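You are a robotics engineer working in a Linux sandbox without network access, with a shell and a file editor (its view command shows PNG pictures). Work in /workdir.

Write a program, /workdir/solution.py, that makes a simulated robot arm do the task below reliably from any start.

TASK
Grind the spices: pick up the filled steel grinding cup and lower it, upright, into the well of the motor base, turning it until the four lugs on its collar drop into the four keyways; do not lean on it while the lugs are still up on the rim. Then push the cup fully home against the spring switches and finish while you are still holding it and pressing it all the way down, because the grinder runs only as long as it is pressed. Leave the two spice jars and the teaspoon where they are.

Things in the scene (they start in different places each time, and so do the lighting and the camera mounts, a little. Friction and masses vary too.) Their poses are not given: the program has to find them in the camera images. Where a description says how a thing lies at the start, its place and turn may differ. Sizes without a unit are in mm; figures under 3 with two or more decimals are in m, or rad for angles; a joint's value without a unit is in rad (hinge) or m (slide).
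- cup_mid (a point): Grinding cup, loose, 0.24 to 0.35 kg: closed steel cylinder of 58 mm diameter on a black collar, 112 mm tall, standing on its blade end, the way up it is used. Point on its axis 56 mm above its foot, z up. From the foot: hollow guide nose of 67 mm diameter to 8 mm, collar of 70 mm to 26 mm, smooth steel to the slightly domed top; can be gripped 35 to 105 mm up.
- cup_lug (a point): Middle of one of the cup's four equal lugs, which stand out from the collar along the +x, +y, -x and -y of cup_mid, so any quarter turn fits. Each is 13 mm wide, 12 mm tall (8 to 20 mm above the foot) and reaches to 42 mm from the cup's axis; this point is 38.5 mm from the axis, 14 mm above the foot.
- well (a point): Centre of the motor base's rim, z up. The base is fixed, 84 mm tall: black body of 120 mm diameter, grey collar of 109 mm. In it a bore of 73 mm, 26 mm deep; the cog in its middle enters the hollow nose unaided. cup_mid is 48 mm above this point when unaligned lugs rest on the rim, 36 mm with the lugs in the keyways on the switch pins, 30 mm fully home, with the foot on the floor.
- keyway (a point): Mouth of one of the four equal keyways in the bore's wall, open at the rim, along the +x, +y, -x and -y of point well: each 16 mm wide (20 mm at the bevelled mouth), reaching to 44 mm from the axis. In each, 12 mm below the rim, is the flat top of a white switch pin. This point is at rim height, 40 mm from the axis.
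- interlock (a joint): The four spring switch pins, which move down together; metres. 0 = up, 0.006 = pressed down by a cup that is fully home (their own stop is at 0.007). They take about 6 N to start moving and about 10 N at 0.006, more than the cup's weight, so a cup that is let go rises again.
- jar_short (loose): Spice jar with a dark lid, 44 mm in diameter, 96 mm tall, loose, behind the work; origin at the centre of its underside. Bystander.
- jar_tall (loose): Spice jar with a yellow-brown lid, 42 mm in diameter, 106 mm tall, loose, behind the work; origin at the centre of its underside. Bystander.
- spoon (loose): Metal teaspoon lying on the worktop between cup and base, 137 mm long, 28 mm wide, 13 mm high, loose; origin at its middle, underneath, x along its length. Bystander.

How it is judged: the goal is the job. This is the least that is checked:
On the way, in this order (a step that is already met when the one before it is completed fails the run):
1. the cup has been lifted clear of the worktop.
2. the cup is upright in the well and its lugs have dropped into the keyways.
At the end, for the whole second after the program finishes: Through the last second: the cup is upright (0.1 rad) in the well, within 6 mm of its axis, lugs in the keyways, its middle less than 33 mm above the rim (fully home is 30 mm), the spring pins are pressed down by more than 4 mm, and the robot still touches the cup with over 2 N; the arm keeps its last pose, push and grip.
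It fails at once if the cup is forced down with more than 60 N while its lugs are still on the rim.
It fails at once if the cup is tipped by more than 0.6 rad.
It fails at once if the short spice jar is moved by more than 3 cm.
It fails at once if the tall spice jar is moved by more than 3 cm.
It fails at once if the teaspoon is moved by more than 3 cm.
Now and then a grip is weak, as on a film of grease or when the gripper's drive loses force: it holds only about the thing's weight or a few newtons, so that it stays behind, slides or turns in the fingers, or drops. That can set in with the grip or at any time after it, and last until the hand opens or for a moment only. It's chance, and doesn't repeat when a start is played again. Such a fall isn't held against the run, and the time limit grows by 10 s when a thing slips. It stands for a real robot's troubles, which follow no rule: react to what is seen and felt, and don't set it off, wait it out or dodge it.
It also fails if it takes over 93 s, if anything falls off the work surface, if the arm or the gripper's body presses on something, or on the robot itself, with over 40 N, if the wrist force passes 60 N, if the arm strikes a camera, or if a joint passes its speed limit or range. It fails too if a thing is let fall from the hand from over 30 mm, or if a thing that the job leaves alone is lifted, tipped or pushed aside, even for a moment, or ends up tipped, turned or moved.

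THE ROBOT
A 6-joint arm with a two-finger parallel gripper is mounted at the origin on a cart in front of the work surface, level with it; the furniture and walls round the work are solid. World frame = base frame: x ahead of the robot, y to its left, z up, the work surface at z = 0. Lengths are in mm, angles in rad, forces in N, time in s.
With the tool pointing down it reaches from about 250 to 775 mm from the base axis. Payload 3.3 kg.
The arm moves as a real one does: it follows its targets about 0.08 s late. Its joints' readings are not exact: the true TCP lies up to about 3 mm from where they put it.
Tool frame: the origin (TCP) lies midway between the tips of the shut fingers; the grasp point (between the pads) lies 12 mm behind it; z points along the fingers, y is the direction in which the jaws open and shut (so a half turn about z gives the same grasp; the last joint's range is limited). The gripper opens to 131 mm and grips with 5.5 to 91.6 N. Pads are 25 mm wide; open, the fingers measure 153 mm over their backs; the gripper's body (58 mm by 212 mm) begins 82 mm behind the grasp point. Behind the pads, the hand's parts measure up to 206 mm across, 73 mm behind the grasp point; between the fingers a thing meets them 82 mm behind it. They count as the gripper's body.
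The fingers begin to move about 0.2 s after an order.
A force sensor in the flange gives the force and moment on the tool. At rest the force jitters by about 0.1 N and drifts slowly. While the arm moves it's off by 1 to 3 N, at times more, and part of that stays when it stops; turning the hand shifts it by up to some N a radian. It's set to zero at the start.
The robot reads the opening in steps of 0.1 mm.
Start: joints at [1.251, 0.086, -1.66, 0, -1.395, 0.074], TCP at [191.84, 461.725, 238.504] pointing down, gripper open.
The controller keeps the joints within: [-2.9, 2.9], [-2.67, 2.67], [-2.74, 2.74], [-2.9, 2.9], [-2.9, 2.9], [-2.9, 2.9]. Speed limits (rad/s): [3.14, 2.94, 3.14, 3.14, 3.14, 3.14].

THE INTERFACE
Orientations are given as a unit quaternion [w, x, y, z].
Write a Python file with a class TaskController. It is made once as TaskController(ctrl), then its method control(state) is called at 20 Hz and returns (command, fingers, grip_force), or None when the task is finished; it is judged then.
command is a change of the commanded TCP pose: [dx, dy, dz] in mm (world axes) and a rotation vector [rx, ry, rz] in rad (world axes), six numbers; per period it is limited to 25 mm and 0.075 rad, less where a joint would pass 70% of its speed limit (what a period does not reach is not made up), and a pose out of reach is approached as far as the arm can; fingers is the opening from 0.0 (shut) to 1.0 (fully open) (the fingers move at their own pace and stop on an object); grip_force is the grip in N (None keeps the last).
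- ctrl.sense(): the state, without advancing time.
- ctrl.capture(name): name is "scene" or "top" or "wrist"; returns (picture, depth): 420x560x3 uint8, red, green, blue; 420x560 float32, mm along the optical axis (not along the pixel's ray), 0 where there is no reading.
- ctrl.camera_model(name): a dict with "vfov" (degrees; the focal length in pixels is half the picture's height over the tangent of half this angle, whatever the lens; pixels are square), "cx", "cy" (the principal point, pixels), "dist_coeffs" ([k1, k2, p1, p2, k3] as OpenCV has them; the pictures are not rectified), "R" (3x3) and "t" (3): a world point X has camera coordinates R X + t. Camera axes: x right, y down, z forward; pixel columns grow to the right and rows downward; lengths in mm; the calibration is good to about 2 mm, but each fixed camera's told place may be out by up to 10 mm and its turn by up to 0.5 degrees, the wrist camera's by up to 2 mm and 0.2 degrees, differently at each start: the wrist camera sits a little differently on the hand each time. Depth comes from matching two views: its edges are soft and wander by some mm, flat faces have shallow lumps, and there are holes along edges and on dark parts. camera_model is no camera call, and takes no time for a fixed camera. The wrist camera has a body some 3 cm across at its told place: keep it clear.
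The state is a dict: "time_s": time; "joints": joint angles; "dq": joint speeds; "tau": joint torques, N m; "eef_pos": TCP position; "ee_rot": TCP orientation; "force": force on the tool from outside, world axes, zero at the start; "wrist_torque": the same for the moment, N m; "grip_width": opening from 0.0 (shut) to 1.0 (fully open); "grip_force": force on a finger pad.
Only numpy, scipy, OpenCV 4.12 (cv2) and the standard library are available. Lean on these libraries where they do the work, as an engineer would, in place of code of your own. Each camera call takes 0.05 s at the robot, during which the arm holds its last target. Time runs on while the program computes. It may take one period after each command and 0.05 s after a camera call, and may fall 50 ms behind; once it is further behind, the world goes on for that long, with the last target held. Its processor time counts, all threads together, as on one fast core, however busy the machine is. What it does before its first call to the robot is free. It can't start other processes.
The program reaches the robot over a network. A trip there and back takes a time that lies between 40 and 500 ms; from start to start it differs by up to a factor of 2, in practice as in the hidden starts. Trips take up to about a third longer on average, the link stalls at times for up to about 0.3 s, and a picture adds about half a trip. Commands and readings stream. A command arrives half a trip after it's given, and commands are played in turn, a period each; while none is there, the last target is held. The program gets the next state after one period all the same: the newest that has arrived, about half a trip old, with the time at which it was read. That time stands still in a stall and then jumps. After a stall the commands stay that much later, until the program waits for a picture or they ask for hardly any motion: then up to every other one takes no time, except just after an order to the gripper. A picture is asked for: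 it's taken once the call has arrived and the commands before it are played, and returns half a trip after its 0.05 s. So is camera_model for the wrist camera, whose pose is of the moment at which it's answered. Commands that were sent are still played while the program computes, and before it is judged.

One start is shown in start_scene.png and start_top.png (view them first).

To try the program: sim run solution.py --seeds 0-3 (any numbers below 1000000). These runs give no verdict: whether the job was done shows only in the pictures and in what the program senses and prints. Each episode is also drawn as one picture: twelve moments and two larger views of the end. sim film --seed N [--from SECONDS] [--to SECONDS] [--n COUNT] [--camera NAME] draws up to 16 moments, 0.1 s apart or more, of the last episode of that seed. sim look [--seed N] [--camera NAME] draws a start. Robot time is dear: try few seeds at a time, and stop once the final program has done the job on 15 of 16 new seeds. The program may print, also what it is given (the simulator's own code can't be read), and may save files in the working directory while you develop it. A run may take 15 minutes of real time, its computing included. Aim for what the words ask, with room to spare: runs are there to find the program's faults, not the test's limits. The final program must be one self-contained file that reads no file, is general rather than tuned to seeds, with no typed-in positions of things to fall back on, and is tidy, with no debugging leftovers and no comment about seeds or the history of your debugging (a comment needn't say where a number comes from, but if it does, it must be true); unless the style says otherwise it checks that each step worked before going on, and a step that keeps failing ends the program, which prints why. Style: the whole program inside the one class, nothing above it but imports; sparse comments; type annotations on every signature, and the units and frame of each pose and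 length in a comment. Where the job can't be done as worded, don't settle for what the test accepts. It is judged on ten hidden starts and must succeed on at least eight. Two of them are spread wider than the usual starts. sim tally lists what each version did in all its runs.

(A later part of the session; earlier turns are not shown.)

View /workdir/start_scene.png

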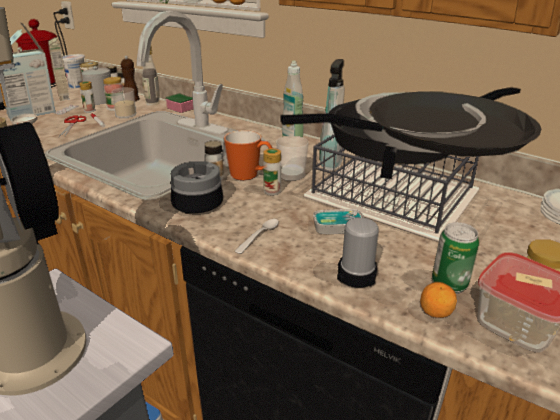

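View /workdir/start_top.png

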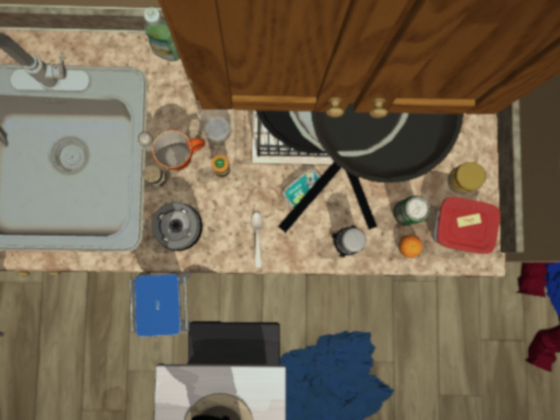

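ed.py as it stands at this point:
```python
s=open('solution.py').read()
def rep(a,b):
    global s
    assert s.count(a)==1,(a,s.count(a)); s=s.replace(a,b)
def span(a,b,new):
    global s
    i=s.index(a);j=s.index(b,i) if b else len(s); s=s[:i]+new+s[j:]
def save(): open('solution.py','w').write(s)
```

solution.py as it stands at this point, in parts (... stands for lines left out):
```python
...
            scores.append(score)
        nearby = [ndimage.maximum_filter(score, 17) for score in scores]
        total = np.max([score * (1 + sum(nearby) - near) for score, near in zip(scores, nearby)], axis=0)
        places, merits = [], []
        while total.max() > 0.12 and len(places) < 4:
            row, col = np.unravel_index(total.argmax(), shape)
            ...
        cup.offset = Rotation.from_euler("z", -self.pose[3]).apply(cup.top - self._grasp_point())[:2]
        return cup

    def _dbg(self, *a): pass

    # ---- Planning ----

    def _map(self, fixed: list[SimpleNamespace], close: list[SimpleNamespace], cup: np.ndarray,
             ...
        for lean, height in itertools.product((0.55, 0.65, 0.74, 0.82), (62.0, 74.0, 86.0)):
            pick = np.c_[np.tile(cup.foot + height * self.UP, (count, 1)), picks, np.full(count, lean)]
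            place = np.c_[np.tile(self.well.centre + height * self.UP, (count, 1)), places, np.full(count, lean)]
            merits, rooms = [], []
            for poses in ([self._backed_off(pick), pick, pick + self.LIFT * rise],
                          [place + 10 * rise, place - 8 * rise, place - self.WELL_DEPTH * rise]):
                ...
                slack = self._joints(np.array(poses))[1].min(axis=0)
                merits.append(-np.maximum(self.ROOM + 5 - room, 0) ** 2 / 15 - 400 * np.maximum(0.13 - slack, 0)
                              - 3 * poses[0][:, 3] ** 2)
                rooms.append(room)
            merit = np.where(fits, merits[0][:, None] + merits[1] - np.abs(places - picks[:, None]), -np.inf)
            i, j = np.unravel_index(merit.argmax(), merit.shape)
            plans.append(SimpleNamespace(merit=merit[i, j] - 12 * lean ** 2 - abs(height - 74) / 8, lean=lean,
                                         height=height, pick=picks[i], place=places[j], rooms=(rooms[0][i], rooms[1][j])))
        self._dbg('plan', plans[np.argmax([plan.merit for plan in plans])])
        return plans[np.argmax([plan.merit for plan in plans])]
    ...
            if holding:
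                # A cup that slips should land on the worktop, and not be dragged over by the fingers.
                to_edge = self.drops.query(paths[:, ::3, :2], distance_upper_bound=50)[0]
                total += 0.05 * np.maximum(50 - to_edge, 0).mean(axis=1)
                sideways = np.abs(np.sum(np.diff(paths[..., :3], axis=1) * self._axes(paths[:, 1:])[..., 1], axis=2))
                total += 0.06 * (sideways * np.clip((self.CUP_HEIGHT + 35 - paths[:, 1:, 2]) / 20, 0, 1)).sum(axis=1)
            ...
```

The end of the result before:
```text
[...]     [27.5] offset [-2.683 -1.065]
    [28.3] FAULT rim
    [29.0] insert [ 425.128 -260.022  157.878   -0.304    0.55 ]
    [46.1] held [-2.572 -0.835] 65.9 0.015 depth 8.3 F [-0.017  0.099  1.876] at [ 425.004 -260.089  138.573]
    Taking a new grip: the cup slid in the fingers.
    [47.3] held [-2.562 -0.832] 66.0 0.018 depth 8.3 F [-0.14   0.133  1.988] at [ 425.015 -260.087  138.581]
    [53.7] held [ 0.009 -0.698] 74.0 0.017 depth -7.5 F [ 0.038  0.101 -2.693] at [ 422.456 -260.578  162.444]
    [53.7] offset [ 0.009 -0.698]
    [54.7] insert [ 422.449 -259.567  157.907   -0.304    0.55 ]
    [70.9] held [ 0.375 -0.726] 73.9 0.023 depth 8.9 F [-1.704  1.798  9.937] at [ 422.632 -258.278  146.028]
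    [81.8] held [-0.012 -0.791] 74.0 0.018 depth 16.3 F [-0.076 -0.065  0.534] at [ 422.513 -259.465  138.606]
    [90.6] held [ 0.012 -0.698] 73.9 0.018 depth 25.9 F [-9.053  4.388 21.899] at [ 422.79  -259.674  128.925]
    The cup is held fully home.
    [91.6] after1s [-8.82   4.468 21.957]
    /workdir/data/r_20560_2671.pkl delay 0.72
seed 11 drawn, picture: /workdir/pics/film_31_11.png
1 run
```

```bash
cd /workdir; python3 - <<'E'
import ed,re
from ed import *
rep("    def _dbg(self, *a): pass\n\n","")
ed.s=re.sub(r"(?m)^ *self\._dbg\(.*\n","",ed.s)
rep("total += 0.05 *","total += 0.12 *")
rep("merits, rooms = [], []","merits = []")
rep("                rooms.append(room)\n","")
rep(", rooms=(rooms[0][i], rooms[1][j])","")
save()
E
awk 'length>120{print FILENAME": "FNR}' solution.py; cat -n solution.py | sed -n '1,75p;255,420p'
```

```bash
cd /workdir; sleep 1; cat -n solution.py | sed -n '420,$p'
```

```text
     1	from __future__ import annotations
     2	
     3	import itertools
     4	from collections import deque
     5	from collections.abc import Generator
     6	from types import SimpleNamespace
     7	from typing import Any
     8	
     9	import cv2
    10	import numpy as np
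    11	from scipy import ndimage
    12	from scipy.interpolate import BSpline
    13	from scipy.optimize import least_squares, minimize
    14	from scipy.spatial import cKDTree
    15	from scipy.spatial.transform import Rotation
    16	
    17	
    18	class TaskController:
    19	    """Seats the grinding cup in the motor base and holds it pressed home.
    20	
    21	    Lengths are in mm, angles in rad, forces in N, all in the world frame unless a comment says otherwise.
    22	    A pose is [x, y, z, heading, lean]: the grasp point, the hand's turn about world z, and how far the hand
    23	    leans back from pointing down, about its jaw axis. Leaning lets it work under things that overhang.
    24	    The hand frame is the tool frame moved to the grasp point.
    25	    """
    26	
    27	    class Stop(Exception):
    28	        """The job cannot go on."""
    29	
    30	    class Slip(Exception):
    31	        """The cup is no longer held as it was gripped."""
    32	
    33	    PERIOD = 0.05  # s
    34	    TRIES = 4
    35	    UP = np.array([0.0, 0.0, 1.0])
    36	
    37	    # Cup, mm from its axis or above its foot.
    38	    CUP_RADIUS, CUP_HEIGHT, CUP_EDGE = 29.0, 112.0, 6.0
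    39	    OUTLINE_RADIUS, OUTLINE_DROP = 28.3, 4.5  # mm: the rounded top's outline, from the axis and below the top
    40	    NOSE_RADIUS, COLLAR_RADIUS, COLLAR_TOP = 33.5, 35.0, 26.0
    41	    LUG_REACH, LUG_WIDTH, LUG_BOTTOM, LUG_TOP = 42.0, 13.0, 8.0, 20.0
    42	    # Motor base, mm from its axis, above the worktop (height) or below its rim (depths).
    43	    BASE_RADIUS, RIM_RADIUS, BORE_RADIUS, BASE_HEIGHT = 60.0, 54.0, 36.5, 84.0
    44	    KEY_REACH, KEY_WIDTH, KEY_MOUTH, PIN_DEPTH, WELL_DEPTH = 44.0, 16.0, 20.0, 12.0, 26.0
    45	    # Arm links and their sideways offsets, mm, fitted to joint and TCP readings.
    46	    SHOULDER, UPPER_ARM, FOREARM, WRIST_TO_TCP, SHOULDER_SIDE, WRIST_SIDE = 278.99, 391.76, 472.2, 348.3, 13.48, 50.44
    47	    ELBOW_RADIUS, ELBOW_SIDE = 62.0, 160.0  # mm: the elbow's drum and how far it stands out to the left
    48	    # The fixed cameras miss the furniture behind and beside the robot, so the elbow stays within this distance
    49	    # behind the base axis and the wrist within this distance round it, mm.
    50	    REAR_RANGE, WRIST_RANGE = 275.0, 580.0
    51	    # Gripper, mm in the tool frame: grasp point behind the TCP, full and working opening.
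    52	    PAD_SETBACK, FULL_OPENING, OPENING = 12.0, 131.0, 96.0
    53	    SENSOR_SETBACK = 200.0  # mm, tool frame: the force sensor behind the grasp point
    54	
    55	    VOXEL, ROOM = 5.0, 30.0  # mm: cell of the obstacle map, clearance aimed for
    56	    LIFT, APPROACH = 25.0, 65.0  # mm: first lift along world z, run-in along tool z
    57	    KEYED = 14.0  # mm of the foot below the rim, reached only with the lugs in the keyways
    58	    GRIP, TOUCH, PRESS, BUMP = 50.0, 3.0, 15.0, 12.0  # N
    59	    UPRIGHT = 0.07  # rad of tip that still counts as upright
    60	    SLID = 3.5  # mm along the cup's axis that count as a slip
    61	
    62	    def __init__(self, ctrl: Any) -> None:
    63	        self.ctrl = ctrl
    64	        self.rng = np.random.default_rng(0)
    65	        self.rays: dict[str, np.ndarray] = {}
    66	        self.loads: deque[np.ndarray] = deque(maxlen=3)
    67	        self.fingers = self.OPENING / self.FULL_OPENING
    68	        self.grip_height: float | None = None  # mm of the grasp point above the foot of a held cup
    69	        self.well_heading = np.inf  # rad: the heading from which the well was last measured up close
    70	        self.steps = self._job()
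    71	
    72	    def control(self, state: dict[str, Any]) -> tuple[np.ndarray, float, float] | None:
    73	        self.state = state
    74	        self.loads.append(np.r_[state["force"], state["wrist_torque"]])
    75	        try:
   255	                    return cup
   256	        return None
   257	
   258	    def _see_well(self, view: SimpleNamespace, near: np.ndarray) -> SimpleNamespace | None:
   259	        """The well near a place (world xy, mm): rim `centre` (world, mm) and keyway `angle` about world z."""
   260	        places = [place for place in self._spot([view], "base") if np.linalg.norm(place - near) < 60]
   261	        if not places:
   262	            return None
   263	        points = view.points[view.solid]
   264	        apart = np.linalg.norm(points[:, :2] - places[0], axis=1)
   265	        on_rim = (apart > 42) & (apart < 51) & (np.abs(points[:, 2] - self.BASE_HEIGHT) < 10)
   266	        origin = np.r_[places[0], np.median(points[on_rim, 2])]
   267	
   268	        bore, rim = np.exp(1j * np.linspace(0.33, np.pi / 2 - 0.33, 30)), np.exp(1j * np.linspace(0, np.pi / 2, 30))
   269	        side = np.linspace(self.BORE_RADIUS, self.KEY_REACH - 1, 8) + 0.25j * (self.KEY_WIDTH + self.KEY_MOUTH)
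   270	        back = self.KEY_REACH + 1j * np.linspace(-7, 7, 14)
   271	        quarter = np.r_[self.BORE_RADIUS * bore, self.RIM_RADIUS * rim, side, side.conj(), back]
   272	        normals = np.r_[-bore, rim, np.repeat([-1j, 1j], len(side)), -np.ones(len(back))]
   273	        quarters = 1j ** np.arange(4)
   274	        well = self._trace(view, origin, np.kron(quarters, quarter), np.kron(quarters, normals), True)
   275	        return well if well.strength > 0.35 else None
   276	
   277	    @staticmethod
   278	    def _trace(view: SimpleNamespace, origin: np.ndarray, outline: np.ndarray, normals: np.ndarray,
   279	               may_turn: bool) -> SimpleNamespace:
   280	        """Fits the outline of a level face near `origin` (world, mm) to the edges in the picture.
   281	
   282	        The outline and its outward normals are x + iy (world axes, mm). Gives the face's `centre` (world, mm),
   283	        its `angle` about world z and the edges' `strength`, from 0 to 1.
   284	        """
   285	        cell, half = 0.5, 70.0  # mm: the picture is redrawn in the face's plane, world axes round the origin
   286	        span = np.arange(-half, half, cell)
   287	        to_camera = view.rot @ np.c_[[0, cell, 0], [cell, 0, 0], origin - [half, half, 0] - view.eye]
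   288	        maps = cv2.initUndistortRectifyMap(view.matrix, view.lens, np.linalg.inv(to_camera), np.eye(3),
   289	                                           (len(span), len(span)), cv2.CV_32FC1)
   290	        shade = cv2.remap(np.log(view.rgb.astype(np.float32) + 10), *maps, cv2.INTER_CUBIC)
   291	        shade = cv2.GaussianBlur(shade, (0, 0), 1.6)
   292	        slopes = [np.gradient(channel) for channel in (shade.mean(axis=2), shade[..., 0] - shade[..., 2])]
   293	        sunk = np.where(view.seen, np.clip((origin[2] - view.points[..., 2]) / 6, 0, 1), 0.5)
   294	        sunk = cv2.remap(sunk.astype(np.float32), *maps, cv2.INTER_LINEAR)
   295	
   296	        def sample(image: np.ndarray, at: np.ndarray) -> np.ndarray:
   297	            return ndimage.map_coordinates(image, [(at.real + half) / cell, (at.imag + half) / cell], order=1)
   298	
   299	        def misfit(fit: np.ndarray, with_depth: bool = False) -> np.ndarray:
   300	            """Minus the edges' strength; fit = shift (world xy, mm) and turn (rad)."""
   301	            turn = np.exp(1j * may_turn * fit[..., 2:])
   302	            at, normal = fit[..., :1] + 1j * fit[..., 1:2] + outline * turn, normals * turn
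   303	            steps = [sample(dx, at) * normal.real + sample(dy, at) * normal.imag for dx, dy in slopes]
   304	            edge = np.tanh(np.hypot(*steps) / 0.08)
   305	            if with_depth:
   306	                edge += sample(sunk, at + 3 * normal) - sample(sunk, at - 3 * normal)
   307	            return -edge.mean(axis=-1)
   308	
   309	        shifts = np.array(list(itertools.product(range(-4, 5), range(-4, 5), [0])))
   310	        turns = np.outer(np.radians(np.arange(-45, 45)), [0, 0, 1])
   311	        start = np.zeros(3)
   312	        for changes in (2.5 * shifts, shifts, turns, shifts) if may_turn else (2 * shifts, shifts / 2):
   313	            start = start + changes[misfit(start + changes, True).argmin()]
   314	        simplex = start + np.vstack([np.zeros(3), np.diag([0.5, 0.5, 0.015])])
   315	        fit = minimize(misfit, start, method="Nelder-Mead", options={"initial_simplex": simplex, "maxfev": 90})
   316	        return SimpleNamespace(centre=origin + np.r_[fit.x[:2], 0], angle=may_turn * fit.x[2], strength=-fit.fun)
   317	
   318	    def _cup_at_hand(self, view: SimpleNamespace, highest: float) -> SimpleNamespace | None:
   319	        """The cup at the fingers, as in _fit_cup, with its top's `offset` ahead and left of the grasp point (mm).
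   320	
   321	        From here depth shows only the flat top, so the top's far outline is traced to place it sideways.
   322	        """
   323	        cup = self._fit_cup(view, self.pose[:2], highest)
   324	        if cup is None:
   325	            return None
   326	        arc = np.exp(1j * (self.pose[3] + np.linspace(-1.8, 1.8, 90)))
   327	        edge = self._trace(view, cup.top - self.OUTLINE_DROP * self.UP, self.OUTLINE_RADIUS * arc, arc, False)
   328	        cup.top[:2] = edge.centre[:2]
   329	        cup.axis = cup.axis if cup.tip > self.UPRIGHT else self.UP
   330	        cup.foot = cup.top - self.CUP_HEIGHT * cup.axis
   331	        cup.offset = Rotation.from_euler("z", -self.pose[3]).apply(cup.top - self._grasp_point())[:2]
   332	        return cup
   333	
   334	    # ---- Planning ----
   335	
   336	    def _map(self, fixed: list[SimpleNamespace], close: list[SimpleNamespace], cup: np.ndarray,
   337	             base: np.ndarray) -> None:
   338	        """Maps the distance (mm) to everything but the cup and the base (both world xy, mm)."""
   339	        def clutter(view: SimpleNamespace) -> np.ndarray:
   340	            points = view.points[view.solid]
   341	            return points[(points[:, 2] > 22) & (points[:, 0] > min(cup[0], base[0]) - 70)]
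   342	
   343	        self.corner = np.r_[np.minimum(cup, base) - [130, 300], 0]  # mm, world
   344	        shape = ((np.r_[np.maximum(cup, base) + [200, 300], 520] - self.corner) / self.VOXEL).astype(int)
   345	        clouds = [clutter(view)[::2] for view in close]
   346	        tree = cKDTree(np.vstack(clouds)[::4]) if close else None
   347	        for view in fixed:
   348	            clouds.append(clutter(view) if tree is None else self._register(clutter(view), tree))
   349	        points = np.vstack(clouds)
   350	        work = (np.linalg.norm(points[:, :2] - cup, axis=1) < 55) | (np.linalg.norm(points[:, :2] - base, axis=1) < 78)
   351	        cells = np.round((points[~work | (points[:, 2] > 135)] - self.corner) / self.VOXEL).astype(int)
   352	        filled = np.zeros(shape, np.float32)
   353	        filled[tuple(cells[np.all((cells >= 0) & (cells < shape), axis=1)].T)] = 1
   354	        empty = (filled == 0) | (ndimage.uniform_filter(filled, 3) < 3.5 / 27)
   355	        self.to_clutter = ndimage.distance_transform_edt(empty, self.VOXEL).astype(np.float32)
   356	        worktop = np.arange(shape[2], dtype=np.float32) * self.VOXEL
   357	        self.to_fixed = np.minimum(np.minimum(self.to_clutter, worktop),
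   358	                                   self._to_cylinder(base, self.BASE_RADIUS, self.BASE_HEIGHT))
   359	        self._mark_cup(np.r_[cup, self.CUP_HEIGHT])
   360	
   361	        top = fixed[0]
   362	        rays = top.rays[top.solid & (top.points[..., 2] < -40)][::5]
   363	        self.drops = cKDTree(top.eye[:2] - rays[:, :2] * top.eye[2] / rays[:, 2:])  # mm, world xy with no worktop
   364	
   365	    def _mark_cup(self, top: np.ndarray) -> None:
   366	        """Enters the cup, by the centre of its top (world, mm), in the map used with an empty hand."""
   367	        self.to_all = np.minimum(self.to_fixed, self._to_cylinder(top[:2], self.CUP_RADIUS, top[2]))
   368	
   369	    def _to_cylinder(self, place: np.ndarray, radius: float, height: float) -> np.ndarray:
   370	        """Each map cell's distance to a cylinder standing at a place (world xy); all mm."""
   371	        x, y, z = (grid * self.VOXEL + start
   372	                   for grid, start in zip(np.indices(self.to_clutter.shape, sparse=True), self.corner))
   373	        across, up = (np.hypot(x - place[0], y - place[1]) - radius).astype(np.float32), (z - height).astype(np.float32)
   374	        return np.hypot(np.maximum(across, 0), np.maximum(up, 0)) + np.minimum(np.maximum(across, up), 0)
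   375	
   376	    @staticmethod
   377	    def _register(points: np.ndarray, tree: cKDTree) -> np.ndarray:
   378	        """Shifts a fixed camera's points (world, mm) sideways onto the wrist camera's."""
   379	        sample = points[::max(1, len(points) // 6000)]
   380	        sample = sample[np.isfinite(tree.query(sample, distance_upper_bound=20)[0])]
   381	        sample = sample[::max(1, len(sample) // 400)]
   382	        if len(sample) < 50:
   383	            return points
   384	        shift = np.zeros(3)
   385	        for step in (8.0, 2.5):
   386	            trials = shift + step * np.array(list(itertools.product(range(-2, 3), range(-2, 3), [0])))
   387	            gaps = tree.query(sample + trials[:, None], distance_upper_bound=10)[0]
   388	            shift = trials[np.minimum(gaps, 10).mean(axis=1).argmin()]
   389	        return points + shift
   390	
   391	    @staticmethod
   392	    def _axes(poses: np.ndarray) -> np.ndarray:
   393	        """The rotations from tool to world of poses."""
   394	        ch, sh, cl, sl = np.cos(poses[..., 3]), np.sin(poses[..., 3]), np.cos(poses[..., 4]), np.sin(poses[..., 4])
   395	        return np.stack([ch * cl, sh, ch * sl, sh * cl, -ch, sh * sl, sl, 0 * sl, -cl], -1).reshape(*sl.shape, 3, 3)
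   396	
   397	    def _joints(self, poses: np.ndarray) -> tuple[np.ndarray, np.ndarray]:
   398	        """Elbow-up joint angles for poses, and a margin to limits and singularities, good above zero."""
   399	        tool = self._axes(poses)
   400	        wrist = poses[..., :3] - (self.WRIST_TO_TCP - self.PAD_SETBACK) * tool[..., 2]
   401	        hinge = np.zeros_like(wrist)
   402	        for _ in range(6):
   403	            before = hinge
   404	            x, y, z = np.moveaxis(wrist + self.WRIST_SIDE * hinge - self.SHOULDER * self.UP, -1, 0)
   405	            out = np.sqrt(np.maximum(x * x + y * y - self.SHOULDER_SIDE ** 2, 1))
   406	            swing = np.arctan2(y, x) - np.arctan2(self.SHOULDER_SIDE, out)
   407	            cosine = (out * out + z * z - self.UPPER_ARM ** 2 - self.FOREARM ** 2) / (2 * self.UPPER_ARM * self.FOREARM)
   408	            elbow = np.arccos(np.clip(cosine, -1, 1))
   409	            pitch = np.arctan2(out, z) + np.arctan2(np.sin(elbow), self.FOREARM / self.UPPER_ARM + np.cos(elbow))
   410	            forearm = np.stack([np.sin(pitch) * np.cos(swing), np.sin(pitch) * np.sin(swing), np.cos(pitch)], -1)
   411	            hinge = np.cross(forearm, tool[..., 2])
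   412	            hinge /= np.linalg.norm(hinge, axis=-1, keepdims=True) + 1e-9
   413	        side = np.stack([-np.sin(swing), np.cos(swing), 0 * swing], -1)
   414	        roll = np.arctan2(np.sum(hinge * np.cross(forearm, side), -1), np.sum(hinge * side, -1))
   415	        bend = np.arccos(np.clip(np.sum(forearm * tool[..., 2], -1), -1, 1))
   416	        spin = np.arctan2(-np.sum(hinge * tool[..., 0], -1), -np.sum(hinge * tool[..., 1], -1))
   417	        behind = ((self.ELBOW_RADIUS - self.UPPER_ARM * np.sin(pitch - elbow)) * np.cos(swing)
   418	                  + self.ELBOW_SIDE * np.maximum(np.sin(swing), -0.2 * np.sin(swing)))
   419	        slack = np.min([2.7 - elbow, elbow - 0.3, bend - 0.25, 2.0 - bend, 1.9 - np.abs(roll), 2.8 - np.abs(spin),
   420	                        (out - 150) / 300, (self.WRIST_RANGE - out) / 200, (self.REAR_RANGE - behind) / 200,
```

```text
   420	                        (out - 150) / 300, (self.WRIST_RANGE - out) / 200, (self.REAR_RANGE - behind) / 200,
   421	                        0.5 - 10 * np.linalg.norm(hinge - before, axis=-1)], axis=0)
   422	        return np.stack([swing, pitch - elbow, -elbow, roll, -bend, spin], -1), slack
   423	
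   424	    def _hand_balls(self) -> np.ndarray:
   425	        """The hand as balls [x, y, z, radius] (hand frame, mm)."""
   426	        opening = self.OPENING if self.grip_height is None else 2 * self.CUP_RADIUS
   427	        faces, ends, width, length = (-29, 29), (-78, -194), np.linspace(-106, 106, 13), np.linspace(-96, -176, 5)
   428	        groups = [(faces, width, ends, [0]),
   429	                  (faces, (-106, 106), length, [0]),
   430	                  ((-10, 10), (-106, 106), ends, [0]),
   431	                  ([0], np.linspace(-77, 77, 6), (-103, -134, -165), [30]),
   432	                  ([0], (-opening / 2 - 3, opening / 2 + 3), np.linspace(0, -64, 5), [13]),
   433	                  ([0], [0], (-210, -245, -280), [33]),
   434	                  ([0], [0], [self.PAD_SETBACK - self.WRIST_TO_TCP], [90])]
   435	        return np.array([ball for group in groups for ball in itertools.product(*group)] + [(*self.eye, 25)])
   436	
   437	    def _clearance(self, poses: np.ndarray, field: np.ndarray) -> np.ndarray:
   438	        """The room (mm) round the hand at poses, and round the cup if it is held, in one of the maps."""
   439	        balls = self._hand_balls().astype(np.float32)
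   440	        offsets, radii = self._axes(poses).astype(np.float32) @ balls[:, :3].T, balls[:, 3]
   441	        if self.grip_height is not None:
   442	            rings = ((self.NOSE_RADIUS, 0), (self.LUG_REACH, self.LUG_BOTTOM), (25, self.CUP_HEIGHT))
   443	            cup = np.float32([(radius * np.cos(turn), radius * np.sin(turn), height - self.grip_height, 0)
   444	                              for radius, height in rings for turn in np.arange(10) * np.pi / 5]
   445	                             + [(0, 0, height - self.grip_height, 30) for height in (30, 56, 82)])
   446	            offsets = np.concatenate([offsets, np.broadcast_to(cup[:, :3].T, (*offsets.shape[:-1], len(cup)))], -1)
   447	            radii = np.r_[radii, cup[:, 3]]
   448	        origins = (poses[..., :3, None] - self.corner[:, None] + self.VOXEL / 2).astype(np.float32)
   449	        cells = np.moveaxis(((origins + offsets) / self.VOXEL).astype(np.intp), -2, 0)
   450	        return (field.ravel()[np.ravel_multi_index(tuple(cells), field.shape, mode="clip")] - radii).min(axis=-1)
   451	
   452	    def _room(self, poses: np.ndarray) -> np.ndarray:
   453	        """The room (mm) for travelling through poses with what the hand holds now."""
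   454	        return self._clearance(poses, self.to_all if self.grip_height is None else self.to_fixed)
   455	
   456	    def _viewpoint(self, target: np.ndarray, heading: float, lean: float, distance: float) -> np.ndarray:
   457	        """A clear pose near the wished heading, lean and distance (mm) that aims the camera at a world point (mm)."""
   458	        changes = np.array(list(itertools.product(np.linspace(-1.2, 1.2, 17), np.linspace(-0.3, 0.3, 7),
   459	                                                  np.linspace(-20, 100, 7))))
   460	        poses = np.c_[np.zeros((len(changes), 3)), changes[:, :2] + [heading, lean]]
   461	        sight = self.eye + (distance + changes[:, 2:]) * self.wrist_model["R"][2]  # mm, hand frame
   462	        poses[:, :3] = target - np.einsum("nij,nj->ni", self._axes(poses), sight)
   463	        cost = (np.abs(changes) @ [2, 5, 0.02] + 0.5 * np.maximum(self.ROOM - self._room(poses), 0)
   464	                + 300 * np.maximum(0.12 - self._joints(poses)[1], 0))
   465	        return poses[cost.argmin()]
   466	
   467	    def _backed_off(self, poses: np.ndarray) -> np.ndarray:
   468	        """The poses from which the fingers run in to these."""
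   469	        backed = poses.copy()
   470	        backed[..., :3] -= self.APPROACH * self._axes(poses)[..., 2]
   471	        return backed
   472	
   473	    def _plan_grip(self, cup: SimpleNamespace) -> SimpleNamespace:
   474	        """The roomiest `lean`, grip `height` (mm above the foot) and `pick` and `place` headings that fit the lugs."""
   475	        count, step = 61, np.pi / 48
   476	        picks = (np.arange(count) - count // 2) * step
   477	        turn = (self.well.angle - cup.angle) % (np.pi / 2)
   478	        places = picks + turn % step
   479	        fits = np.abs(np.sin(2 * (places - picks[:, None] - turn))) < 1e-6
   480	        rise = np.r_[self.UP, 0, 0]
   481	        plans = []
   482	        for lean, height in itertools.product((0.55, 0.65, 0.74, 0.82), (62.0, 74.0, 86.0)):
   483	            pick = np.c_[np.tile(cup.foot + height * self.UP, (count, 1)), picks, np.full(count, lean)]
   484	            place = np.c_[np.tile(self.well.centre + height * self.UP, (count, 1)), places, np.full(count, lean)]
   485	            merits = []
   486	            for poses in ([self._backed_off(pick), pick, pick + self.LIFT * rise],
   487	                          [place + 10 * rise, place - 8 * rise, place - self.WELL_DEPTH * rise]):
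   488	                room = self._clearance(np.array(poses), self.to_clutter).min(axis=0)
   489	                slack = self._joints(np.array(poses))[1].min(axis=0)
   490	                merits.append(-np.maximum(self.ROOM + 5 - room, 0) ** 2 / 15 - 400 * np.maximum(0.13 - slack, 0)
   491	                              - 3 * poses[0][:, 3] ** 2)
   492	            merit = np.where(fits, merits[0][:, None] + merits[1] - np.abs(places - picks[:, None]), -np.inf)
   493	            i, j = np.unravel_index(merit.argmax(), merit.shape)
   494	            plans.append(SimpleNamespace(merit=merit[i, j] - 12 * lean ** 2 - abs(height - 74) / 8, lean=lean,
   495	                                         height=height, pick=picks[i], place=places[j]))
   496	        return plans[np.argmax([plan.merit for plan in plans])]
   497	
   498	    def _plan_path(self, goal: np.ndarray) -> np.ndarray:
   499	        """Poses along a spline from the present pose to the goal, bent clear by cross-entropy search."""
   500	        knots = np.r_[0, 0, np.linspace(0, 1, 5), 1, 1]
   501	        coarse, fine = (BSpline.design_matrix(np.linspace(0, 1, n), knots, 2).toarray() for n in (36, 160))
   502	        line = self.pose + np.outer([0, 0.125, 0.375, 0.625, 0.875, 1], goal - self.pose)
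   503	        holding = self.grip_height is not None
   504	        least = min(self._room(line[[0, -1]]).min(), self.ROOM - 5)
   505	        if not holding and self._room(fine @ line).min() >= least - 1 and self._joints(fine @ line)[1].min() > 0.08:
   506	            return fine @ line
   507	
   508	        def cost(controls: np.ndarray) -> np.ndarray:
   509	            paths = coarse @ controls
   510	            room, (joints, slack) = self._room(paths), self._joints(paths)
   511	            total = (np.linalg.norm(np.diff(paths, axis=1) / [250, 250, 250, 1, 1], axis=2).sum(axis=1)
   512	                     + 0.3 * np.abs(np.diff(joints, axis=1)).max(axis=2).sum(axis=1)
   513	                     + (np.maximum(self.ROOM - room, 0) ** 2).mean(axis=1) / 25
   514	                     + 0.5 * np.maximum(least - room.min(axis=1), 0) + 100 * np.maximum(0.08 - slack.min(axis=1), 0))
   515	            if holding:
   516	                # A cup that slips should land on the worktop, and not be dragged over by the fingers.
   517	                to_edge = self.drops.query(paths[:, ::3, :2], distance_upper_bound=50)[0]
   518	                total += 0.12 * np.maximum(50 - to_edge, 0).mean(axis=1)
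   519	                sideways = np.abs(np.sum(np.diff(paths[..., :3], axis=1) * self._axes(paths[:, 1:])[..., 1], axis=2))
   520	                total += 0.06 * (sideways * np.clip((self.CUP_HEIGHT + 35 - paths[:, 1:, 2]) / 20, 0, 1)).sum(axis=1)
   521	            return total
   522	
   523	        best = line
   524	        for _ in range(3):
   525	            mean, spread = best, np.outer([0, 1, 1, 1, 1, 0], [45, 45, 50, 0.25, 0 if holding else 0.12])
   526	            for _ in range(14):
   527	                trials = mean + spread * self.rng.standard_normal((56, *line.shape))
   528	                trials[0], trials[1] = best, mean
   529	                elite = trials[np.argsort(cost(trials))[:8]]
   530	                spread = 0.5 * spread + 0.5 * np.sqrt(np.mean((elite - mean) ** 2, axis=0))
   531	                best, mean = elite[0], elite.mean(axis=0)
   532	            path = fine @ best
   533	            if self._room(path).min() >= min(least - self.VOXEL, 10) and self._joints(path)[1].min() > 0:
   534	                return path
   535	        raise self.Stop("there is no clear way for the arm")
   536	
   537	    # ---- Motion ----
   538	
   539	    def _sensed(self) -> tuple[np.ndarray, np.ndarray]:
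   540	        """The TCP as last read (world, mm) and the rotation from tool to world."""
   541	        return (np.asarray(self.state["eef_pos"], float),
   542	                Rotation.from_quat(np.roll(self.state["ee_rot"], -1)).as_matrix())
   543	
   544	    def _grasp_point(self) -> np.ndarray:
   545	        """The grasp point as last read (world, mm)."""
   546	        tcp, tool = self._sensed()
   547	        return tcp - self.PAD_SETBACK * tool[:, 2]
   548	
   549	    def _force(self) -> np.ndarray:
   550	        """The force on the tool since it was last zeroed (world axes, N)."""
   551	        return (np.mean(self.loads, axis=0) - self.zero)[:3]
   552	
   553	    def _has_cup(self) -> bool:
   554	        return abs(self.state["grip_width"] * self.FULL_OPENING - 2 * self.CUP_RADIUS) < 5
   555	
   556	    def _command(self, pose: np.ndarray) -> np.ndarray:
   557	        """The command that takes the arm's target to a pose."""
   558	        tool = self._axes(pose)
   559	        tcp = pose[:3] + self.PAD_SETBACK * tool[:, 2]
   560	        command = np.r_[tcp - self.target[0], Rotation.from_matrix(tool @ self.target[1].T).as_rotvec()]
   561	        self.pose, self.target = pose, (tcp, tool)
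   562	        return command
   563	
   564	    def _wait(self, seconds: float) -> Generator[np.ndarray, None, None]:
   565	        for _ in range(round(seconds / self.PERIOD)):
   566	            yield np.zeros(6)
   567	
   568	    def _look(self) -> Generator[np.ndarray, None, SimpleNamespace]:
   569	        """A wrist picture once the arm is at rest."""
   570	        yield from self._wait(0.3)
   571	        view = self._capture("wrist")
   572	        if np.abs(self.state["dq"]).max() > 0.02:
   573	            view = self._capture("wrist")
   574	        yield from self._wait(self.loads.maxlen * self.PERIOD)
   575	        return view
   576	
   577	    def _rezero(self) -> None:
   578	        """With the arm at rest and free: zeroes the force and drops what the target has drifted."""
   579	        self.zero, self.target = np.mean(self.loads, axis=0), self._sensed()
   580	
   581	    def _follow(self, path: np.ndarray, speed: float | np.ndarray, guard: float) -> Generator[np.ndarray, None, None]:
   582	        """Moves through poses at up to `speed` (mm/s); a `guard` (N) stops it on a bump or a lost cup."""
   583	        change = np.diff(path, axis=0)
   584	        sweep = np.linalg.norm(change[:, :3], axis=1) + 120 * np.linalg.norm(change[:, 3:], axis=1)  # mm
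   585	        times = np.max([sweep / speed, np.linalg.norm(change[:, 3:], axis=1) / 1.0,
   586	                        np.abs(np.diff(self._joints(path)[0], axis=0)).max(axis=1) / 1.4], axis=0)
   587	        times = np.r_[0, np.cumsum(times + 1e-6)]
   588	        ramp = 3 if np.max(speed) < 50 else 8
   589	        index = np.interp(np.arange(1 - ramp, times[-1] / self.PERIOD + ramp) * self.PERIOD, times, range(len(path)))
   590	        index = np.convolve(index, np.ones(ramp) / ramp, "valid")
   591	        poses = np.column_stack([np.interp(index, range(len(path)), column) for column in path.T])
   592	        for done, pose in enumerate(poses):
   593	            if guard and self.grip_height is not None and not self._has_cup():
   594	                yield from self._brake(poses[max(done - 1, 0):])
   595	                raise self.Slip("the cup fell out of the fingers")
   596	            if guard and np.linalg.norm(self._force()) > guard:
   597	                for earlier in poses[:done][::-1][:round(2 * self.delay / self.PERIOD)]:
   598	                    yield self._command(earlier)
   599	                raise (self.Stop if self.grip_height is None else self.Slip)("something was in the way")
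   600	            yield self._command(pose)
   601	
   602	    def _brake(self, ahead: np.ndarray) -> Generator[np.ndarray, None, None]:
   603	        """Slows to a stop over the first of the poses ahead."""
   604	        for index in (0.8, 1.4, 1.8, 2.0):
   605	            yield self._command(np.array([np.interp(index, range(len(ahead)), column) for column in ahead.T]))
   606	
   607	    def _drive(self, path: np.ndarray, speed: float) -> Generator[np.ndarray, None, None]:
   608	        """Moves through poses at up to `speed` (mm/s), slowly where it is tight."""
   609	        yield from self._follow(path, np.clip(11 * self._room(path[1:]), 20, speed), self.BUMP)
   610	
   611	    def _travel(self, goal: np.ndarray) -> Generator[np.ndarray, None, None]:
   612	        """Goes round obstacles to a pose."""
   613	        yield from self._drive(self._plan_path(goal), 330 if self.grip_height is None else 180)
   614	
   615	    def _slide(self, goal: np.ndarray, speed: float, guard: float = 0.0) -> Generator[np.ndarray, None, None]:
   616	        """Goes straight to a pose at `speed` (mm/s); `guard` (N) as in _follow."""
   617	        yield from self._follow(np.linspace(self.pose, goal, 12), speed, guard)
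   618	
   619	    def _moved(self, shift: np.ndarray, turn: float = 0.0) -> np.ndarray:
   620	        """The present pose, shifted (world, mm) and turned about world z."""
   621	        return self.pose + np.r_[shift, turn, 0]
   622	
   623	    def _open(self) -> Generator[np.ndarray, None, None]:
   624	        self.fingers = self.OPENING / self.FULL_OPENING
   625	        for command in self._wait(4):
   626	            yield command
   627	            if self.state["grip_width"] > self.fingers - 0.03:
   628	                return
   629	        raise self.Stop("the fingers do not open")
   630	
   631	    def _close(self) -> Generator[np.ndarray, None, None]:
   632	        self.fingers = 0.0
   633	        firm = 0
   634	        for command in self._wait(2 + self.delay):
   635	            yield command
   636	            firm = firm + 1 if self._has_cup() else 0
   637	            if firm >= 6:
   638	                return
   639	        raise self.Slip("the fingers did not close on the cup")
< truncated lines 221-283 >
... found")
   703	                if not mapped:
   704	                    self._map(self.fixed, views, places["cup"][0], places["base"][0])
   705	                for heading, distance in ((-0.1, 340), (-0.5, 300)):
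   706	                    views.append((yield from self._inspect(np.r_[places[kind][0], 60], heading, 0.6, distance)))
   707	                    found[kind] = see(views[-1], places[kind][0])
   708	                    if mapped := found[kind] is not None:
   709	                        break
   710	                else:
   711	                    places[kind].pop(0)
   712	        self.well = found["base"]
   713	        self._map(self.fixed, views, found["cup"].top[:2], self.well.centre[:2])
   714	        return found["cup"]
   715	
   716	    def _inspect(self, target: np.ndarray, heading: float, lean: float,
   717	                 distance: float) -> Generator[np.ndarray, None, SimpleNamespace]:
   718	        """Goes to look at a world point (mm) from about this heading, lean and distance (mm)."""
   719	        yield from self._travel(self._viewpoint(target, heading, lean, distance))
   720	        view = yield from self._look()
   721	        self._rezero()
   722	        return view
   723	
   724	    def _pick_up(self, cup: SimpleNamespace) -> Generator[np.ndarray, None, SimpleNamespace]:
   725	        """Lifts the cup off the worktop, gripped so that its lugs will meet the keyways."""
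   726	        # Each is measured from close to the pose that works on it, so that the arm's and camera's errors cancel.
   727	        for _ in range(self.TRIES):
   728	            self.plan = plan = self._plan_grip(cup)
   729	            if abs(plan.place - self.well_heading) > 0.25:
   730	                view = yield from self._inspect(self.well.centre, plan.place, plan.lean, 260)
   731	                self.well, self.well_heading = self._see_well(view, self.well.centre[:2]) or self.well, plan.place
   732	            view = yield from self._inspect(cup.foot + 45 * self.UP, plan.pick, plan.lean, 290)
   733	            cup = self._see_cup(view, cup.top[:2]) or cup
   734	            mismatch = np.angle(np.exp(4j * (plan.place - plan.pick - self.well.angle + cup.angle))) / 4
   735	            if abs(mismatch) < 0.1:
   736	                break
   737	        else:
   738	            raise self.Stop("the pictures disagree on how the lugs and keyways are turned")
   739	
   740	        yield from self._grip(cup, plan.pick + mismatch)
   741	        self.pick = self.pose
   742	        yield from self._slide(self._moved(self.LIFT * self.UP), 60)
   743	        cup = yield from self._held_cup()
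   744	        self._rezero()
   745	        if abs(self.grip_height - plan.height) > self.SLID or cup.tip > self.UPRIGHT:
   746	            raise self.Slip("the cup did not come up with the hand")
   747	        return cup
   748	
   749	    def _carry(self, cup: SimpleNamespace) -> Generator[np.ndarray, None, None]:
   750	        """Brings the cup just over the well, checking how it hangs before it crosses the base and again above it."""
   751	        offsets = [cup.offset]
   752	        for short, speed in ((self.BASE_RADIUS + self.LUG_REACH + 15, 180), (0, 110)):  # mm from the well, mm/s
   753	            path = self._plan_path(self._hover())
   754	            path = path[np.minimum.accumulate(np.linalg.norm(path[:, :2] - self.well.centre[:2], axis=1)) >= short]
   755	            if len(path) < 2:
   756	                continue
   757	            yield from self._drive(path, speed)
   758	            cup = yield from self._held_cup()
   759	            self._rezero()
   760	            if cup.tip > self.UPRIGHT or self.grip_height > self.CUP_HEIGHT - 8:
   761	                raise self.Slip("the cup moved in the fingers")
   762	            offsets.append(cup.offset)
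   763	        yield from self._align(np.median(offsets, axis=0))
   764	
   765	    def _hover(self) -> np.ndarray:
   766	        """The pose that holds the cup as nearly over the well as things overhead allow."""
   767	        options = np.array(list(itertools.product((0, 15, 30, 45, 60, 80), (-0.8, 0, 0.8), (24, 16, 10, 6))))
   768	        back, way, gap = options.T  # mm from the well's axis, rad from the heading, mm above the rim
   769	        shift = np.c_[-back * np.cos(self.plan.place + way), -back * np.sin(self.plan.place + way), gap]
   770	        poses = np.r_[self.well.centre + self.grip_height * self.UP, self.plan.place, self.plan.lean]
   771	        poses = poses + np.pad(shift, ((0, 0), (0, 2)))
   772	        room = self._clearance(poses, self.to_clutter)
   773	        merit = np.minimum(room, gap) - 5 * np.maximum(10 - room, 0) - 0.5 * back
   774	        return poses[np.argmax(merit - 1000 * np.maximum(0.04 - self._joints(poses)[1], 0))]
   775	
   776	    def _align(self, offset: np.ndarray) -> Generator[np.ndarray, None, None]:
   777	        """Centres the cup's foot, `offset` ahead and left of the grasp point (mm), just over the well."""
   778	        foot = Rotation.from_euler("z", self.pose[3]).apply(np.r_[offset, -self.grip_height])
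   779	        shift = self.well.centre - foot + 3 * self.UP - self.pose[:3]
   780	        if np.linalg.norm(shift[:2]) < 9:
   781	            yield from self._slide(self._moved(shift), 35)
   782	        else:
   783	            print("Something hangs low over the well: going in by touch.")
   784	            yield from self._slide(self._moved(shift * self.UP), 35)
   785	            yield from self._slide(self._moved(shift * [1, 1, 0]), 3 / self.delay, self.TOUCH + 2)
   786	
   787	    def _grip(self, cup: SimpleNamespace, heading: float) -> Generator[np.ndarray, None, None]:
   788	        """Takes the planned grip on the cup from a heading."""
   789	        pitch = np.arcsin(cup.axis @ [np.cos(heading), np.sin(heading), 0]) if cup.tip > self.UPRIGHT else 0.0
   790	        pose = np.r_[cup.foot + self.plan.height * cup.axis, heading, self.plan.lean - pitch]
   791	        if np.linalg.norm(pose[:2] - self.pose[:2]) > 12:
   792	            yield from self._travel(self._backed_off(pose))
   793	        yield from self._slide(pose, 80, self.BUMP)
   794	        yield from self._close()
   795	        self.grip_height = self.plan.height
   796	
   797	    def _retake(self, cup: SimpleNamespace) -> Generator[np.ndarray, None, None]:
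   798	        """Grips a cup that stands in or on the base; unless it is in the keyways, lifts it over the well again."""
   799	        if self._depth(cup) > self.KEYED:
   800	            cup.foot[:2], cup.axis = self.well.centre[:2], self.UP
   801	        yield from self._grip(cup, self.plan.place)
   802	        if self._depth(cup) <= self.KEYED:
   803	            above = np.r_[self.well.centre + (self.grip_height + 7) * self.UP, self.plan.place, self.plan.lean]
   804	            yield from self._slide(self._moved((above[2] - self.pose[2]) * self.UP), 30)
   805	            yield from self._slide(above, 40)
   806	            cup = yield from self._held_cup()
   807	            if self._depth(cup) > -2:
   808	                raise self.Slip("the cup did not come up with the hand")
   809	            yield from self._align(cup.offset)
   810	
   811	    def _depth(self, cup: SimpleNamespace) -> float:
   812	        """How far the cup's foot is below the rim (world z, mm)."""
   813	        return self.well.centre[2] - cup.foot[2]
   814	
   815	    def _held_cup(self) -> Generator[np.ndarray, None, SimpleNamespace]:
   816	        """Looks at the cup between the fingers and updates the grip height."""
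   817	        view = yield from self._look()
   818	        cup = self._cup_at_hand(view, self.pose[2] - 35)
   819	        if cup is None or not self._has_cup():
   820	            raise self.Slip("the cup is not between the fingers")
   821	        self.grip_height = self._grasp_point()[2] - cup.foot[2]
   822	        return cup
   823	
   824	    def _let_go(self) -> Generator[np.ndarray, None, None]:
   825	        """Opens the hand, first setting down a cup that hangs in it or easing it off the springs."""
   826	        try:
   827	            cup = yield from self._held_cup()
   828	            if self._depth(cup) > -1 and np.linalg.norm(cup.foot[:2] - self.well.centre[:2]) < self.BASE_RADIUS:
   829	                pressed = self._depth(cup) - self.LUG_BOTTOM - self.PIN_DEPTH
   830	                yield from self._slide(self._moved(max(pressed, 0) * self.UP), 20)
   831	            elif cup.foot[2] > 5:
   832	                yield from self._travel(np.r_[self.pick[:2], self.grip_height + 3, self.pick[3:]])
   833	                yield from self._lower(self.grip_height - 4, self.TOUCH - 1, 1.6)
   834	        except self.Slip as reason:
   835	            print(f"Opening the hand where it is: {reason}.")
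   836	        self.grip_height = None
   837	        yield from self._open()
   838	
   839	    def _find_again(self) -> Generator[np.ndarray, None, SimpleNamespace]:
   840	        """Finds the cup that has left the hand: at the fingers, elsewhere on the worktop, or on the base."""
   841	        view = yield from self._look()
   842	        self._rezero()
   843	        cup = self._cup_at_hand(view, self.BASE_HEIGHT + 10)
   844	        if cup is not None and cup.foot[2] < self.BASE_HEIGHT / 2:
   845	            cup = yield from self._confirm([cup.top[:2]])
   846	        if cup is None:
   847	            cup = yield from self._confirm(self._spot(self._overview(), "cup")[:1])
   848	        if cup is None:
   849	            self._mark_cup(self.well.centre + self.CUP_HEIGHT * self.UP)
   850	            view = yield from self._inspect(self.well.centre + 50 * self.UP, self.plan.place, self.plan.lean, 290)
   851	            cup = self._fit_cup(view, self.well.centre[:2], self.BASE_HEIGHT + 10)
   852	        if cup is None or cup.tip > 0.4:
   853	            raise self.Stop("the cup is not standing anywhere in sight")
   854	        self._mark_cup(cup.top)
   855	        return cup
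   856	
   857	    def _confirm(self, places: list[np.ndarray]) -> Generator[np.ndarray, None, SimpleNamespace | None]:
   858	        """Goes to see whether the cup stands on the worktop at one of these places (world xy, mm)."""
   859	        for place in places:
   860	            self._mark_cup(np.r_[place, self.CUP_HEIGHT])
   861	            view = yield from self._inspect(np.r_[place, 50], self.pose[3], 0.6, 310)
   862	            if cup := self._see_cup(view, place):
   863	                return cup
   864	        return None
   865	
   866	    def _foot_load(self) -> tuple[np.ndarray, np.ndarray]:
   867	        """The force (N) on the held cup and the moment (N mm) about the centre of its foot, world axes."""
   868	        force, moment = np.split(np.mean(self.loads, axis=0) - self.zero, 2)
   869	        foot = self.SENSOR_SETBACK * self._axes(self.pose)[:, 2] - self.grip_height * self.UP  # mm from the sensor
   870	        return force, 1000 * moment - np.cross(foot, force)
   871	
   872	    def _insert(self) -> Generator[np.ndarray, None, None]:
   873	        """Lowers the cup until its lugs are seen to be in the keyways, turning it further each time it catches."""
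   874	        if self.well.centre[2] + self.grip_height - self.pose[2] > self.KEYED:
   875	            return
   876	        yield from self._wait(self.delay)
   877	        self.zero = np.mean(self.loads, axis=0)
   878	        start, gripped = self.pose, self.grip_height
   879	        for turn in (0.1, -0.1, 0.0, 0.2, -0.2, 0.0):
   880	            yield from self._feel_in()
   881	            cup = yield from self._held_cup()
   882	            if abs(self.grip_height - gripped) > self.SLID:
   883	                raise self.Slip("the cup slid in the fingers")
   884	            if self._depth(cup) > self.KEYED:
   885	                return
   886	            place = start[:2] if self._depth(cup) > self.LUG_BOTTOM / 2 else self.pose[:2]  # mm, world xy
   887	            height = self._grasp_point()[2] + max(self._depth(cup) - self.LUG_BOTTOM, 0) + 3  # mm, world z
   888	            yield from self._slide(np.r_[self.pose[:2], height, self.pose[3:]], 20)
   889	            yield from self._slide(np.r_[place, height, start[3] + turn, start[4]], 45)
   890	            yield from self._wait(self.delay)
   891	        raise self.Stop("the lugs do not drop into the keyways")
   892	
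   893	    def _feel_in(self) -> Generator[np.ndarray, None, None]:
   894	        """Sinks the cup with a light touch, sliding it off what it rests on, until it is keyed or stuck."""
   895	        rim = self.well.centre[2] + self.grip_height  # mm, world z of the grasp point with the foot at the rim
   896	        caught, mark = 0.0, -np.inf  # s in contact since the foot passed this depth below the rim (mm)
   897	        for _ in self._wait(25):
   898	            depth = rim - self._grasp_point()[2]
   899	            if depth > self.KEYED + 1 or caught > 6 * self.delay or not self._has_cup():
   900	                return
   901	            if depth > mark + 1:
   902	                caught, mark = 0.0, depth
   903	            force, moment = self._foot_load()
   904	            drift = self._give(force)
   905	            spin = np.sign(moment[2]) * np.clip((abs(moment[2]) - 100) / 4000, 0, 0.04)  # rad/s
   906	            if force[2] > self.TOUCH:
   907	                caught += self.PERIOD
   908	                if depth < self.LUG_BOTTOM + 3:
   909	                    contact = np.array([-moment[1], moment[0]]) / force[2]  # mm from the cup's axis, world xy
   910	                    drift -= 0.8 * contact / max(np.linalg.norm(contact), 25) / self.delay
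   911	            push = np.interp(depth, [self.LUG_BOTTOM + 2.5, self.LUG_BOTTOM + 5], [2 * self.TOUCH, 12])
   912	            lead = 0.7 if abs(rim - self.pose[2] - self.LUG_BOTTOM - 0.5) < 2 else 1.4
   913	            yield self._command(self._moved(np.r_[drift * self.PERIOD, -self._sink(push, lead)], spin * self.PERIOD))
   914	
   915	    def _press(self) -> Generator[np.ndarray, None, None]:
   916	        """Pushes well past the springs' force, and checks by sight and by force that the cup stays on the floor."""
   917	        for push, tolerance in ((self.PRESS, 2.0), (self.PRESS + 5, 2.8)):  # N, mm
   918	            home = self.well.centre[2] - self.WELL_DEPTH + self.grip_height  # mm, world z of the grasp point
   919	            yield from self._lower(home + 3.5, push, 1.6)
   920	            yield from self._lower(home - 2.5, push, 0.6)
   921	            cup = yield from self._held_cup()
   922	            if self._depth(cup) > self.WELL_DEPTH - tolerance and self._force()[2] > self.PRESS - 1:
   923	                return
   924	            if self._force()[2] < 7 or self.grip_height < 50:
   925	                break
   926	        raise self.Slip("the cup does not stay fully home")
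```

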